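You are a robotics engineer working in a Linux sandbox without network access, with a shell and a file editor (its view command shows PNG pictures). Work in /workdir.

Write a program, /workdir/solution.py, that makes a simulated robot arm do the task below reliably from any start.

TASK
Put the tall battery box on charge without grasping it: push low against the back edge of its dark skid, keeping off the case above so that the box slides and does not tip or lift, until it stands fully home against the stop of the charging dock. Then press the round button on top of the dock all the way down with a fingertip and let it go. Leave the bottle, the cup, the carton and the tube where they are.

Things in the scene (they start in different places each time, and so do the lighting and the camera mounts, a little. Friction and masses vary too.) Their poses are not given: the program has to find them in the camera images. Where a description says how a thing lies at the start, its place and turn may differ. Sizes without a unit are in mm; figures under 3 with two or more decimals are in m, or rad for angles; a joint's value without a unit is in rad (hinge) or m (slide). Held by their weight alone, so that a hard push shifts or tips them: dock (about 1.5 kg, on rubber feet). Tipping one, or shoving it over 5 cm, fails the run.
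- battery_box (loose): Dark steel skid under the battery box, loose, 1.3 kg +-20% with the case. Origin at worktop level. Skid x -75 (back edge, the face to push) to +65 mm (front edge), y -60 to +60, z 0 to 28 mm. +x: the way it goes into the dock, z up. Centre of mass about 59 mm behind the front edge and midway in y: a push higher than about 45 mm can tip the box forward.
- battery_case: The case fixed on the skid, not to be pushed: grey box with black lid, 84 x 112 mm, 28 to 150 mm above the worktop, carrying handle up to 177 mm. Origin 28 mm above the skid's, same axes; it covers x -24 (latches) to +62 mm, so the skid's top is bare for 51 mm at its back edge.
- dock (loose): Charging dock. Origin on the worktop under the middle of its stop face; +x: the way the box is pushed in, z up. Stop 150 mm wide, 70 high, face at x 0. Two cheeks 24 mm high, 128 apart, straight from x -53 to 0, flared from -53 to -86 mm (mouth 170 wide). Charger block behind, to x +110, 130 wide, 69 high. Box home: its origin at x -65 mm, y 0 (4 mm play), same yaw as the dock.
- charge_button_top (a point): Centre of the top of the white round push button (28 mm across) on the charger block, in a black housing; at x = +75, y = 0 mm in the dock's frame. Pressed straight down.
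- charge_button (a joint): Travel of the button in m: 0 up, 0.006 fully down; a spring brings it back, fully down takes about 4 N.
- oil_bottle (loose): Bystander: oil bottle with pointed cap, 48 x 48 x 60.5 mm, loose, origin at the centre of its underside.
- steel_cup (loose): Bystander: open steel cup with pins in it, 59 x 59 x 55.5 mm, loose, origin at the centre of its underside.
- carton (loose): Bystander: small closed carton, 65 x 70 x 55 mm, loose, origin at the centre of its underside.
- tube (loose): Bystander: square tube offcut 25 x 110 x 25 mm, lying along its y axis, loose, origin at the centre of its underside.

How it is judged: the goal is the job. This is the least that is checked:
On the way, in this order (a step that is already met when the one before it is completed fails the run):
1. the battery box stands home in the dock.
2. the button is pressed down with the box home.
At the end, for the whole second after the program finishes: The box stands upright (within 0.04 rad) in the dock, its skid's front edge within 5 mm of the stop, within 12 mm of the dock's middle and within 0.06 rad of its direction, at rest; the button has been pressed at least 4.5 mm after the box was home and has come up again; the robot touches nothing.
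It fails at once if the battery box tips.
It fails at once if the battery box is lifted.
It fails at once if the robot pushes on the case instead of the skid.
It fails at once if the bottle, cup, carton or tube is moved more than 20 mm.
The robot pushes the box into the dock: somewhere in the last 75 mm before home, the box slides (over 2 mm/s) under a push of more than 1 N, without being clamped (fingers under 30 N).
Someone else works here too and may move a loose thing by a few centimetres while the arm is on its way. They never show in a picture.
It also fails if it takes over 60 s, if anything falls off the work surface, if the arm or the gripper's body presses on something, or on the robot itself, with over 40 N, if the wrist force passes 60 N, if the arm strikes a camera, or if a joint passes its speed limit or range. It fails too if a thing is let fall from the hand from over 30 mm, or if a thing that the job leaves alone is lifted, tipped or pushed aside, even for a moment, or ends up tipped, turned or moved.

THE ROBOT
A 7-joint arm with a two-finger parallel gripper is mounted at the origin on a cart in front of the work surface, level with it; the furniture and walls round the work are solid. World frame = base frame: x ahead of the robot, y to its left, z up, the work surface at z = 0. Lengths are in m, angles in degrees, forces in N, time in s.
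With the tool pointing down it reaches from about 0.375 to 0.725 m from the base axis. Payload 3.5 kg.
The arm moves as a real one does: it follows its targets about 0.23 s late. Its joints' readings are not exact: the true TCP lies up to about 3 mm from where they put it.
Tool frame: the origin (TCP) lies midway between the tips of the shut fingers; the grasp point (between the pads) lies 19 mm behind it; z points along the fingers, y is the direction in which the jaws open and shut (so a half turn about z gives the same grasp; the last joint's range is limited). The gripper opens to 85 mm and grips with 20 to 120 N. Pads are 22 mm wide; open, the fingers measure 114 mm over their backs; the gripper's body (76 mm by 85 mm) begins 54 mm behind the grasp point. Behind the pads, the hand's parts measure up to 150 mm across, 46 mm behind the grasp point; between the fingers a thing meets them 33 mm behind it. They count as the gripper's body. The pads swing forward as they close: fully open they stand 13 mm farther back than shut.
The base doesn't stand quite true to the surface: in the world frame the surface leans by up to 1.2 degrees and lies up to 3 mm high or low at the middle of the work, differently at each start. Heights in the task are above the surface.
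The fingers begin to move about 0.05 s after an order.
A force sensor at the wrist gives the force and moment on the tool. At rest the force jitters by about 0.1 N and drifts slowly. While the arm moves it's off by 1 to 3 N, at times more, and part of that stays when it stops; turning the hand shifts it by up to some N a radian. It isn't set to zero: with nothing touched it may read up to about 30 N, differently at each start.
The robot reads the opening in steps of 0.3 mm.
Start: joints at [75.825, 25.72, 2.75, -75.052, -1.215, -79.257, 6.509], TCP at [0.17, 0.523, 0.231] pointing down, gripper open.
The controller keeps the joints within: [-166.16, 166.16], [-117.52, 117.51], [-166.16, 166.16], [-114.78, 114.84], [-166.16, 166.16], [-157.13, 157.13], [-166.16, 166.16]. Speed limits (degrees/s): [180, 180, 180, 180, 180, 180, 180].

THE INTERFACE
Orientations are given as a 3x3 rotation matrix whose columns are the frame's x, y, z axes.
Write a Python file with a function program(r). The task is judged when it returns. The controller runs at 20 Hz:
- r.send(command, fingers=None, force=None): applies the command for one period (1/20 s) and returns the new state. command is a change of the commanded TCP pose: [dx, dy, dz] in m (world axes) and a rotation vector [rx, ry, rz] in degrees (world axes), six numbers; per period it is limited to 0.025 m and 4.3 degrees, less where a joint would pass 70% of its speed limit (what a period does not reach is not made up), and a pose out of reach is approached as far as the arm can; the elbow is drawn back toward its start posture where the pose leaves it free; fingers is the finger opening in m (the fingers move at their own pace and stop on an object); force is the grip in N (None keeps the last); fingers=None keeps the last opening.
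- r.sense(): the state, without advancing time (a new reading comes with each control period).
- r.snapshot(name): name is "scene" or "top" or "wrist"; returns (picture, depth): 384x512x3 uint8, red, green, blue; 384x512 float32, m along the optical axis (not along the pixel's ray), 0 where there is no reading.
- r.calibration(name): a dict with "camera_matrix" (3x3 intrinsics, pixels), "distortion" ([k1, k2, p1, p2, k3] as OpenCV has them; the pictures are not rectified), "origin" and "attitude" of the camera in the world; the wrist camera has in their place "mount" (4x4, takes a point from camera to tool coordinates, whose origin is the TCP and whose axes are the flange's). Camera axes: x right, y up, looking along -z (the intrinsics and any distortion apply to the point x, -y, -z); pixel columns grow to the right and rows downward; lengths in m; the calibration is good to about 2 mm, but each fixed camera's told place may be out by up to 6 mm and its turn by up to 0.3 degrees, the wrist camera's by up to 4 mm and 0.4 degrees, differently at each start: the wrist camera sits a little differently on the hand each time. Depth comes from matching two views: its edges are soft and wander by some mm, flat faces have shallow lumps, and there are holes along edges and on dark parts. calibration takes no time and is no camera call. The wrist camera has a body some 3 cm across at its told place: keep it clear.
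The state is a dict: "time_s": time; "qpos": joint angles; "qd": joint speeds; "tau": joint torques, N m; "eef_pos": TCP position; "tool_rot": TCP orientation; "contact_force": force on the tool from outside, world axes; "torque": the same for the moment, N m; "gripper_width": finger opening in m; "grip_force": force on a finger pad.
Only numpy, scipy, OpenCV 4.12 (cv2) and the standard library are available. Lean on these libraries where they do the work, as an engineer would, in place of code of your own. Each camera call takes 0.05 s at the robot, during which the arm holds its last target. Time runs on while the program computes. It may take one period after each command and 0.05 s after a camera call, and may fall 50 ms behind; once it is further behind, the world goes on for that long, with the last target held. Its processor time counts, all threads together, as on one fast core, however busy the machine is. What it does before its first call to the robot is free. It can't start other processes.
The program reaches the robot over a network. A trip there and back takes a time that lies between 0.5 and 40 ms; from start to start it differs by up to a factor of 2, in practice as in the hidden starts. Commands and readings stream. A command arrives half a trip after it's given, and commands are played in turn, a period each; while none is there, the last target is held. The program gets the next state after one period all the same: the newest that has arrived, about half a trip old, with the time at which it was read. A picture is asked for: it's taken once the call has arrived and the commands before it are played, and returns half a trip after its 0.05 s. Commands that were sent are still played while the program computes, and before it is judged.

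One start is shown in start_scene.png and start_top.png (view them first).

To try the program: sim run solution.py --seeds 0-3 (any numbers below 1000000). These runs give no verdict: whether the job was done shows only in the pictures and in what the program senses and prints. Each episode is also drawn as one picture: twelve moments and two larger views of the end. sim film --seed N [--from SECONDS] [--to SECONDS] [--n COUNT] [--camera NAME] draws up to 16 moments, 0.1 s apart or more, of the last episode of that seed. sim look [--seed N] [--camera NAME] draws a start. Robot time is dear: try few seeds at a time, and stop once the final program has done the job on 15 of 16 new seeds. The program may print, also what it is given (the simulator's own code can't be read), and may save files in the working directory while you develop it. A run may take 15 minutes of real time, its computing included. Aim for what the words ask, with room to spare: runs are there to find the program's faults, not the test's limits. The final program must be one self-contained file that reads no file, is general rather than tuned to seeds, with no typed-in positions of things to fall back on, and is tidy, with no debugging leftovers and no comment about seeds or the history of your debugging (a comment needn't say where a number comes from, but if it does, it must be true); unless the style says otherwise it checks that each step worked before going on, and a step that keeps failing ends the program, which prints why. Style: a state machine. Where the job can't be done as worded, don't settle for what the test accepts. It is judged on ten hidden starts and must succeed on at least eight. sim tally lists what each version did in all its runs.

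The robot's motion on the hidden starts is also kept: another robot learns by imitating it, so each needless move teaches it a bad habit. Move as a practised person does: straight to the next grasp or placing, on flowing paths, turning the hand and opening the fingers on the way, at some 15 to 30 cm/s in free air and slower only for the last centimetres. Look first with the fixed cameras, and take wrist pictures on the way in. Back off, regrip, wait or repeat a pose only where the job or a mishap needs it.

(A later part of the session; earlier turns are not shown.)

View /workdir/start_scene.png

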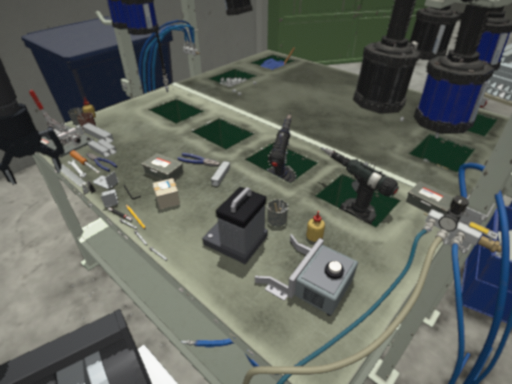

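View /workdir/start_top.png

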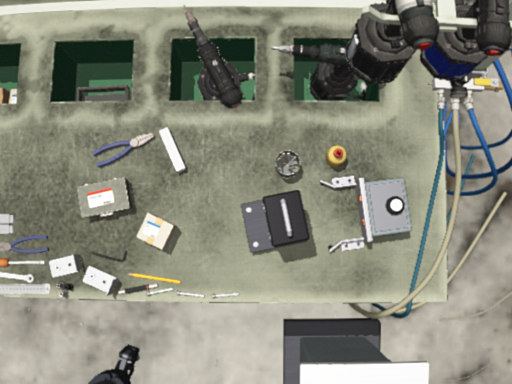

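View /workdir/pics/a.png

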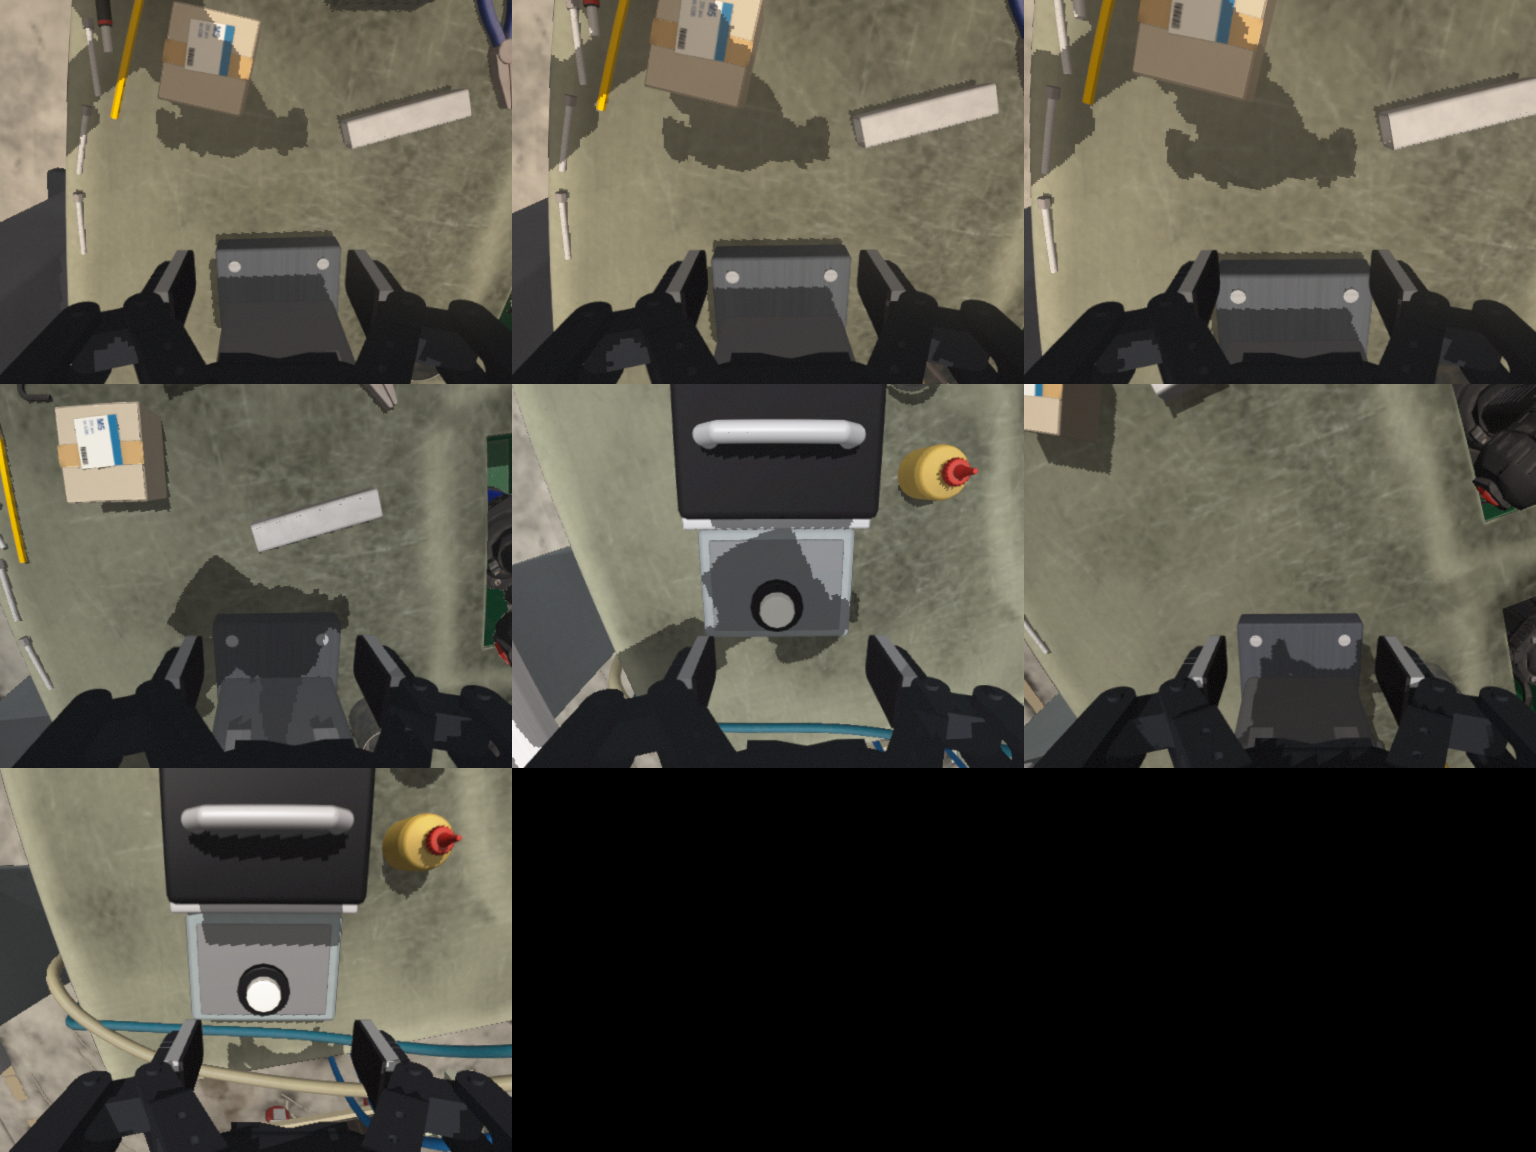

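```bash
cd /workdir; cat > t3.py <<'E'
import sys,pickle
from solution import *
from t1 import draw
np.set_printoptions(precision=4,suppress=True,linewidth=160)
d=pickle.load(open('data/r5295_908.pkl','rb')); c=d['cal']['wrist']; cam=Camera(c); M=c['mount']; g=d['ev'][0][3]; print(g,d['ev'][0][-1]); ims=[]
for n,p,b,a in d['pics']:
    if n!='wrist': continue
    o=[]
    for s in (b,a):
        v=View(cam,*p,s['tool_rot']@M[:3,:3],s['eef_pos']+s['tool_rot']@M[:3,3]); o.append(level(v.table,np.array([.51,.39])))
    v=View(cam,*p,b['tool_rot']@M[:3,:3],b['eef_pos']+b['tool_rot']@M[:3,3])
    q,st=v.align(BOX.edges,g,.014,.1); q2,st=v.align(BOX.edges,q,.004,.04)
    print(round(a['time_s']-b['time_s'],3),b['eef_pos'][2].round(3),np.array(o),q-g,q2-g,st,v.agreement(BOX,q2),v.locate(BOX,g)); ims.append(draw(v,p[0],[(BOX,q2)],1.5))
cv2.imwrite('pics/a.png',np.hstack([ims[0],ims[4]]))
E
python t3.py
```

View /workdir/pics/a.png

```text
[ 0.5295  0.2939 -1.372 ] [-0.0167  0.0048  0.0027]
0.058 0.166 [ 0.0008 -0.0065] [ 0.0148 -0.0027  0.    ] [ 0.0188 -0.0019 -0.008 ] 0.07080904332214431 0.9305555555555556 None
0.058 0.135 [ 0.0011 -0.0085] [ 0.0148 -0.0027  0.    ] [ 0.0134 -0.0038  0.    ] 0.07601613454602235 0.9230769230769231 None
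0.058 0.098 [ 0.0011 -0.0066] [ 0.0148 -0.0027  0.    ] [ 0.0164 -0.0024  0.    ] 0.09199902025152788 0.9857142857142858 None
0.067 0.076 [ 0.0004 -0.0022] [ 0.0121 -0.0033 -0.02  ] [ 0.0162 -0.0034 -0.004 ] 0.09348244979374236 1.0 None
0.058 0.07 [ 0.0001 -0.0004] [ 0.0121 -0.0033 -0.02  ] [ 0.0099 -0.0045 -0.004 ] 0.11485777018822407 0.9726027397260274 None
0.058 0.069 [ 0.     -0.0001] [ 0.0121 -0.0033 -0.02  ] [ 0.0083 -0.0048  0.004 ] 0.09923091150017041 1.0 None
0.058 0.069 [0. 0.] [ 0.0121 -0.0033  0.    ] [ 0.0162 -0.0033 -0.008 ] 0.10451921093453824 1.0 None
```

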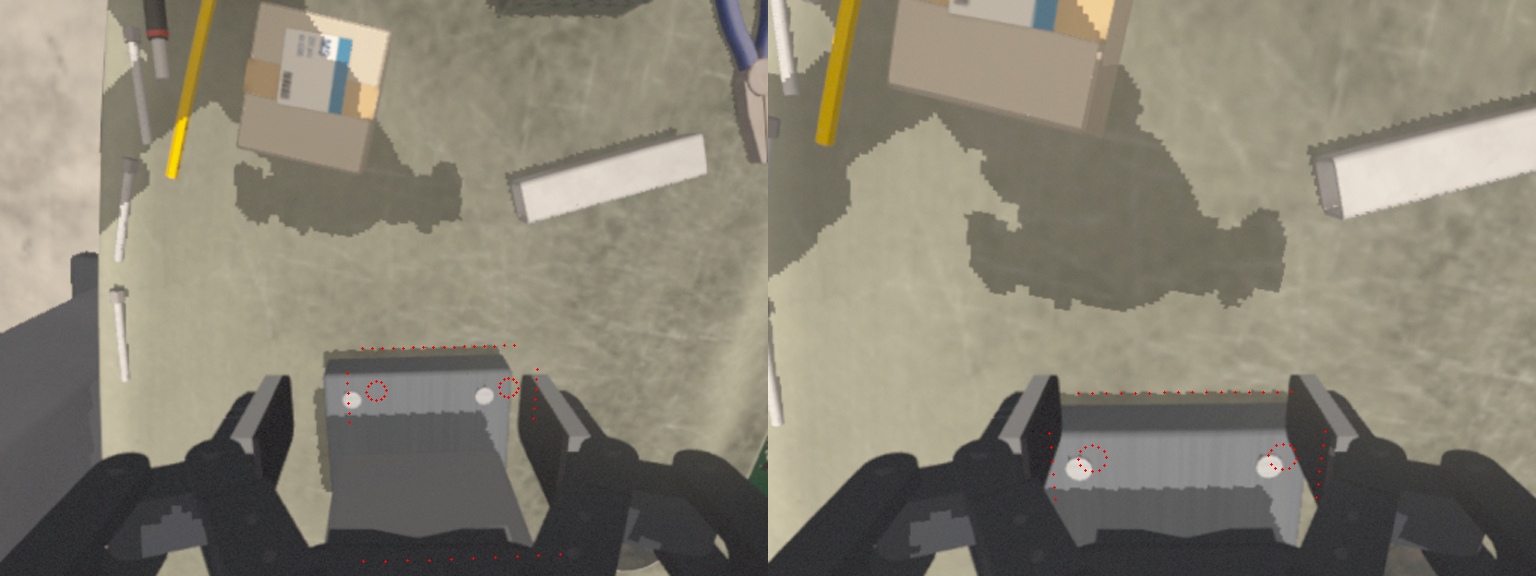

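```bash
cd /workdir; python - <<'E'
s=open('solution.py').read()
def rep(a,b):
    global s
    assert s.count(a)==1,a
    s=s.replace(a,b)
rep("self.align(model.edges, g, 0.014, 0.1) for g","self.align(model.edges, g, 0.022, 0.08, 23) for g")
rep("self.align(model.edges, pose, shift, turn)","self.align(model.edges, pose, shift, turn, 11)")
rep("def align(self, edges, pose, shift, turn):","def align(self, edges, pose, shift, turn, count):")
rep("shift / 6) * 0.7","shift / 9) * 0.7")
rep("""        ticks = np.linspace(-1, 1, 11)
        moves = np.stack(np.meshgrid(ticks, ticks, ticks), -1).reshape(-1, 3) * [shift, shift, turn]
""","""        shifts, turns = np.linspace(-shift, shift, count), np.linspace(-turn, turn, 7)
        moves = np.stack(np.meshgrid(shifts, shifts, turns), -1).reshape(-1, 3)
""")
rep("((0.004, 0.04), (0.001, 0.01))","((0.004, 0.03), (0.001, 0.009))")
rep("apart(seen, self.box) > 0.02:","apart(seen, self.box) > 0.025:")
rep("""        start = arm.target.copy()
        behind, risen = self.nudged(0.024, 0), self.nudged(0.016, CLEAR_HEIGHT)

        def corners():
            return [start, behind, risen, self.spot""","""        arm.true_up_target()
        leaving = self.leaving(CLEAR_HEIGHT)

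        def corners():
            return [*leaving, self.spot""")
rep("""        self.follow(Glide([self.arm.target, self.nudged(0.02, 0), self.nudged(0.02, rise)], 0.02))""","""        self.follow(Glide(self.leaving(rise), 0.02, 0.04))""")
rep("""    def height(self, hand):""","""    def leaving(self, rise):
        \"\"\"Corners away from the skid: level at first, or the fingers would drag it upward.\"\"\"
        return [self.arm.target, self.nudged(0.008, 0), self.nudged(0.022, 0),
                self.nudged(0.016, rise)]

    def height(self, hand):""")
rep("""    def restart_clock(self):""","""    def true_up_target(self):
        \"\"\"Take up the standing offset between target and readings; for a slow hand only.\"\"\"
        self.target = self.heading()

    def restart_clock(self):""")
open('solution.py','w').write(s)
E
sed -i 's/,.014,.1)/,.022,.08,23)/; s/,.004,.04)/,.004,.03,11)/' t3.py; python t3.py; sed -i 's/from part1/from solution/' t1.py;  sed -i 's/,.001,.01)/,.001,.01,11)/' t2.py; OMP_NUM_THREADS=1 python t2.py | cut -c1-330
```

View /workdir/pics/a.png

```text
[ 0.5295  0.2939 -1.372 ] [-0.0167  0.0048  0.0027]
0.058 0.166 [ 0.0008 -0.0065] [ 0.0129 -0.0035  0.    ] [ 0.0161 -0.0029  0.    ] 0.07516819237228696 0.9863013698630136 None
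0.058 0.135 [ 0.0011 -0.0085] [ 0.0149 -0.0031  0.    ] [ 0.0165 -0.0028  0.    ] 0.07081986668259288 0.9863013698630136 None
0.058 0.098 [ 0.0011 -0.0066] [ 0.0129 -0.0035  0.    ] [ 0.0169 -0.0027  0.    ] 0.07255598297359085 0.9857142857142858 None
0.067 0.076 [ 0.0004 -0.0022] [ 0.0129 -0.0035  0.    ] [ 0.0153 -0.003  -0.01  ] 0.07392430236534912 0.9855072463768116 None
0.058 0.07 [ 0.0001 -0.0004] [ 0.0129 -0.0035  0.    ] [ 0.009  -0.0043  0.    ] 0.0882313439584774 0.971830985915493 None
0.058 0.069 [ 0.     -0.0001] [ 0.011  -0.0039  0.    ] [ 0.0118 -0.0037  0.    ] 0.07764773599322242 0.971830985915493 None
0.058 0.069 [0. 0.] [ 0.0129 -0.0035  0.    ] [ 0.009  -0.0043  0.    ] 0.07973771820664104 0.9861111111111112 None
start (array([ 0.5267,  0.2817, -1.6639]), 0.36, 0.95) (array([ 0.5389,  0.0628, -1.5363]), 0.4, 0.95) 0.063
a (array([ 0.5267,  0.2817, -1.6609]), 0.34, 0.91) (array([ 0.5391,  0.0628, -1.5363]), 0.39, 0.94) 0.036
b (array([ 0.5264,  0.2815, -1.6639]), 0.34, 0.91) (array([ 0.5391,  0.0628, -1.5363]), 0.39, 0.96) 0.038
c (array([ 0.5266,  0.2815, -1.6639]), 0.35, 0.95) (array([ 0.5391,  0.0628, -1.5363]), 0.39, 0.91) 0.032
d (array([ 0.5183,  0.2327, -1.7035]), 0.37, 0.89) (array([ 0.5391,  0.0628, -1.5363]), 0.39, 0.96) 0.033
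e (array([ 0.5293,  0.1544, -1.5443]), 0.36, 0.97) (array([ 0.537 ,  0.0601, -1.5096]), 0.39, 0.95) 0.032
f (array([ 0.5315,  0.1116, -1.529 ]), 0.39, 0.94) (array([ 0.5379,  0.0464, -1.53  ]), 0.35, 0.92) 0.027
g (array([ 0.531 ,  0.1108, -1.539 ]), 0.38, 0.97) (array([ 0.5379,  0.0456, -1.53  ]), 0.35, 0.93) 0.029
h (array([ 0.5312,  0.1106, -1.542 ]), 0.37, 0.98) (array([ 0.5382,  0.044 , -1.541 ]), 0.21, 1.0) 0.022
i (array([ 0.531 ,  0.1106, -1.545 ]), 0.36, 0.94) None 0.016
j (array([ 0.531 ,  0.1106, -1.545 ]), 0.36, 0.99) None 0.018
(array([ 0.5265,  0.2818, -1.6627]), 0.36, 0.93) [0. 0. 0.]
(array([ 0.5391,  0.0626, -1.5371]), 0.4, 0.94) [0. 0. 0.]
(array([ 0.5777,  0.1833, -1.9418]), 0.38, 0.87) [0. 0. 0.]
(array([ 0.5337, -0.0037, -1.7767]), 0.4, 0.92) [0. 0. 0.]
(array([ 0.5295,  0.2939, -1.3738]), 0.36, 0.95) [0. 0. 0.]
(array([ 0.5769,  0.091 , -1.3411]), 0.43, 0.95) [0. 0. 0.]
(array([ 0.5764,  0.2828, -1.7289]), 0.36, 0.9) [0. 0. 0.]
(array([ 0.5229,  0.1088, -1.8145]), 0.38, 0.97) [0. 0. 0.]
(array([ 0.5576,  0.2693, -1.8499]), 0.35, 0.94) [0. 0. 0.]
(array([ 0.5366,  0.0481, -1.6803]), 0.42, 0.99) [0.     0.0001 0.0003]
(array([ 0.5836,  0.2559, -1.8967]), 0.4, 0.92) [0.     0.     0.0003]
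(array([ 0.5453,  0.0674, -1.7799]), 0.42, 0.98) [0. 0. 0.]
a (array([ 0.5338,  0.2851, -1.645 ]), 0.29, 1.0) 0.012 0.09950722180331019 [(0, 0), (1, 0), (1, 0), (4, 0), (5, 0), (5, 0), (7, 0), (7, 0), (11, 0), (11, 0), (12, 0), (13, 0), (14, 0), (15, 0), (18, 0), (22, 0), (22, 0), (23, 0), (24, 0), (24, 0), (24, 0), (25, 0), (26, 5), (26, 0), (27, None), (27, 30), (28, 0), (30, 30), (31,
b (array([ 0.5333,  0.2848, -1.6446]), 0.22, 1.0) 0.011 0.09581929473465288 [(0, 0), (1, 0), (2, 0), (3, 0), (4, 0), (4, 0), (4, 0), (6, 0), (6, 0), (6, 0), (9, 0), (10, 0), (10, 0), (11, 5), (11, 0), (12, 0), (14, 0), (14, 0), (14, 0), (15, 2), (15, 0), (17, None), (17, 0), (18, None), (18, None), (19, 0), (20, 0), (24, 1), (25
h (array([ 0.5392,  0.0478, -1.5135]), 0.31, 1.0) 0.019 inf [(0, 0), (1, 0), (1, 0), (1, 0), (2, 0), (3, 0), (5, 0), (7, 0), (10, 0), (11, 0), (11, 0), (13, 0), (13, 0), (15, 0), (15, 0), (15, 0), (18, 0), (18, 0), (18, 0), (20, 0), (22, 0), (25, 0), (28, 0), (29, 0), (30, 0), (34, 0), (35, 0), (35, 0), (36, 0), (36, 0), (37, 0)
h (array([ 0.5321,  0.1122, -1.5135]), 0.38, 1.0) 0.013 inf [(2, 0), (2, 0), (3, 0), (5, 0), (6, 0), (6, 0), (7, 0), (7, 0), (9, 0), (11, 0), (12, 0), (12, 0), (13, 0), (13, 0), (15, 0), (15, 0), (16, 0), (16, 0), (17, 0), (18, 0), (18, 0), (19, 0), (21, 0), (22, 0), (23, 0), (26, 0), (27, 0), (27, 0), (28, 0), (30, 0), (31, 0),
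```

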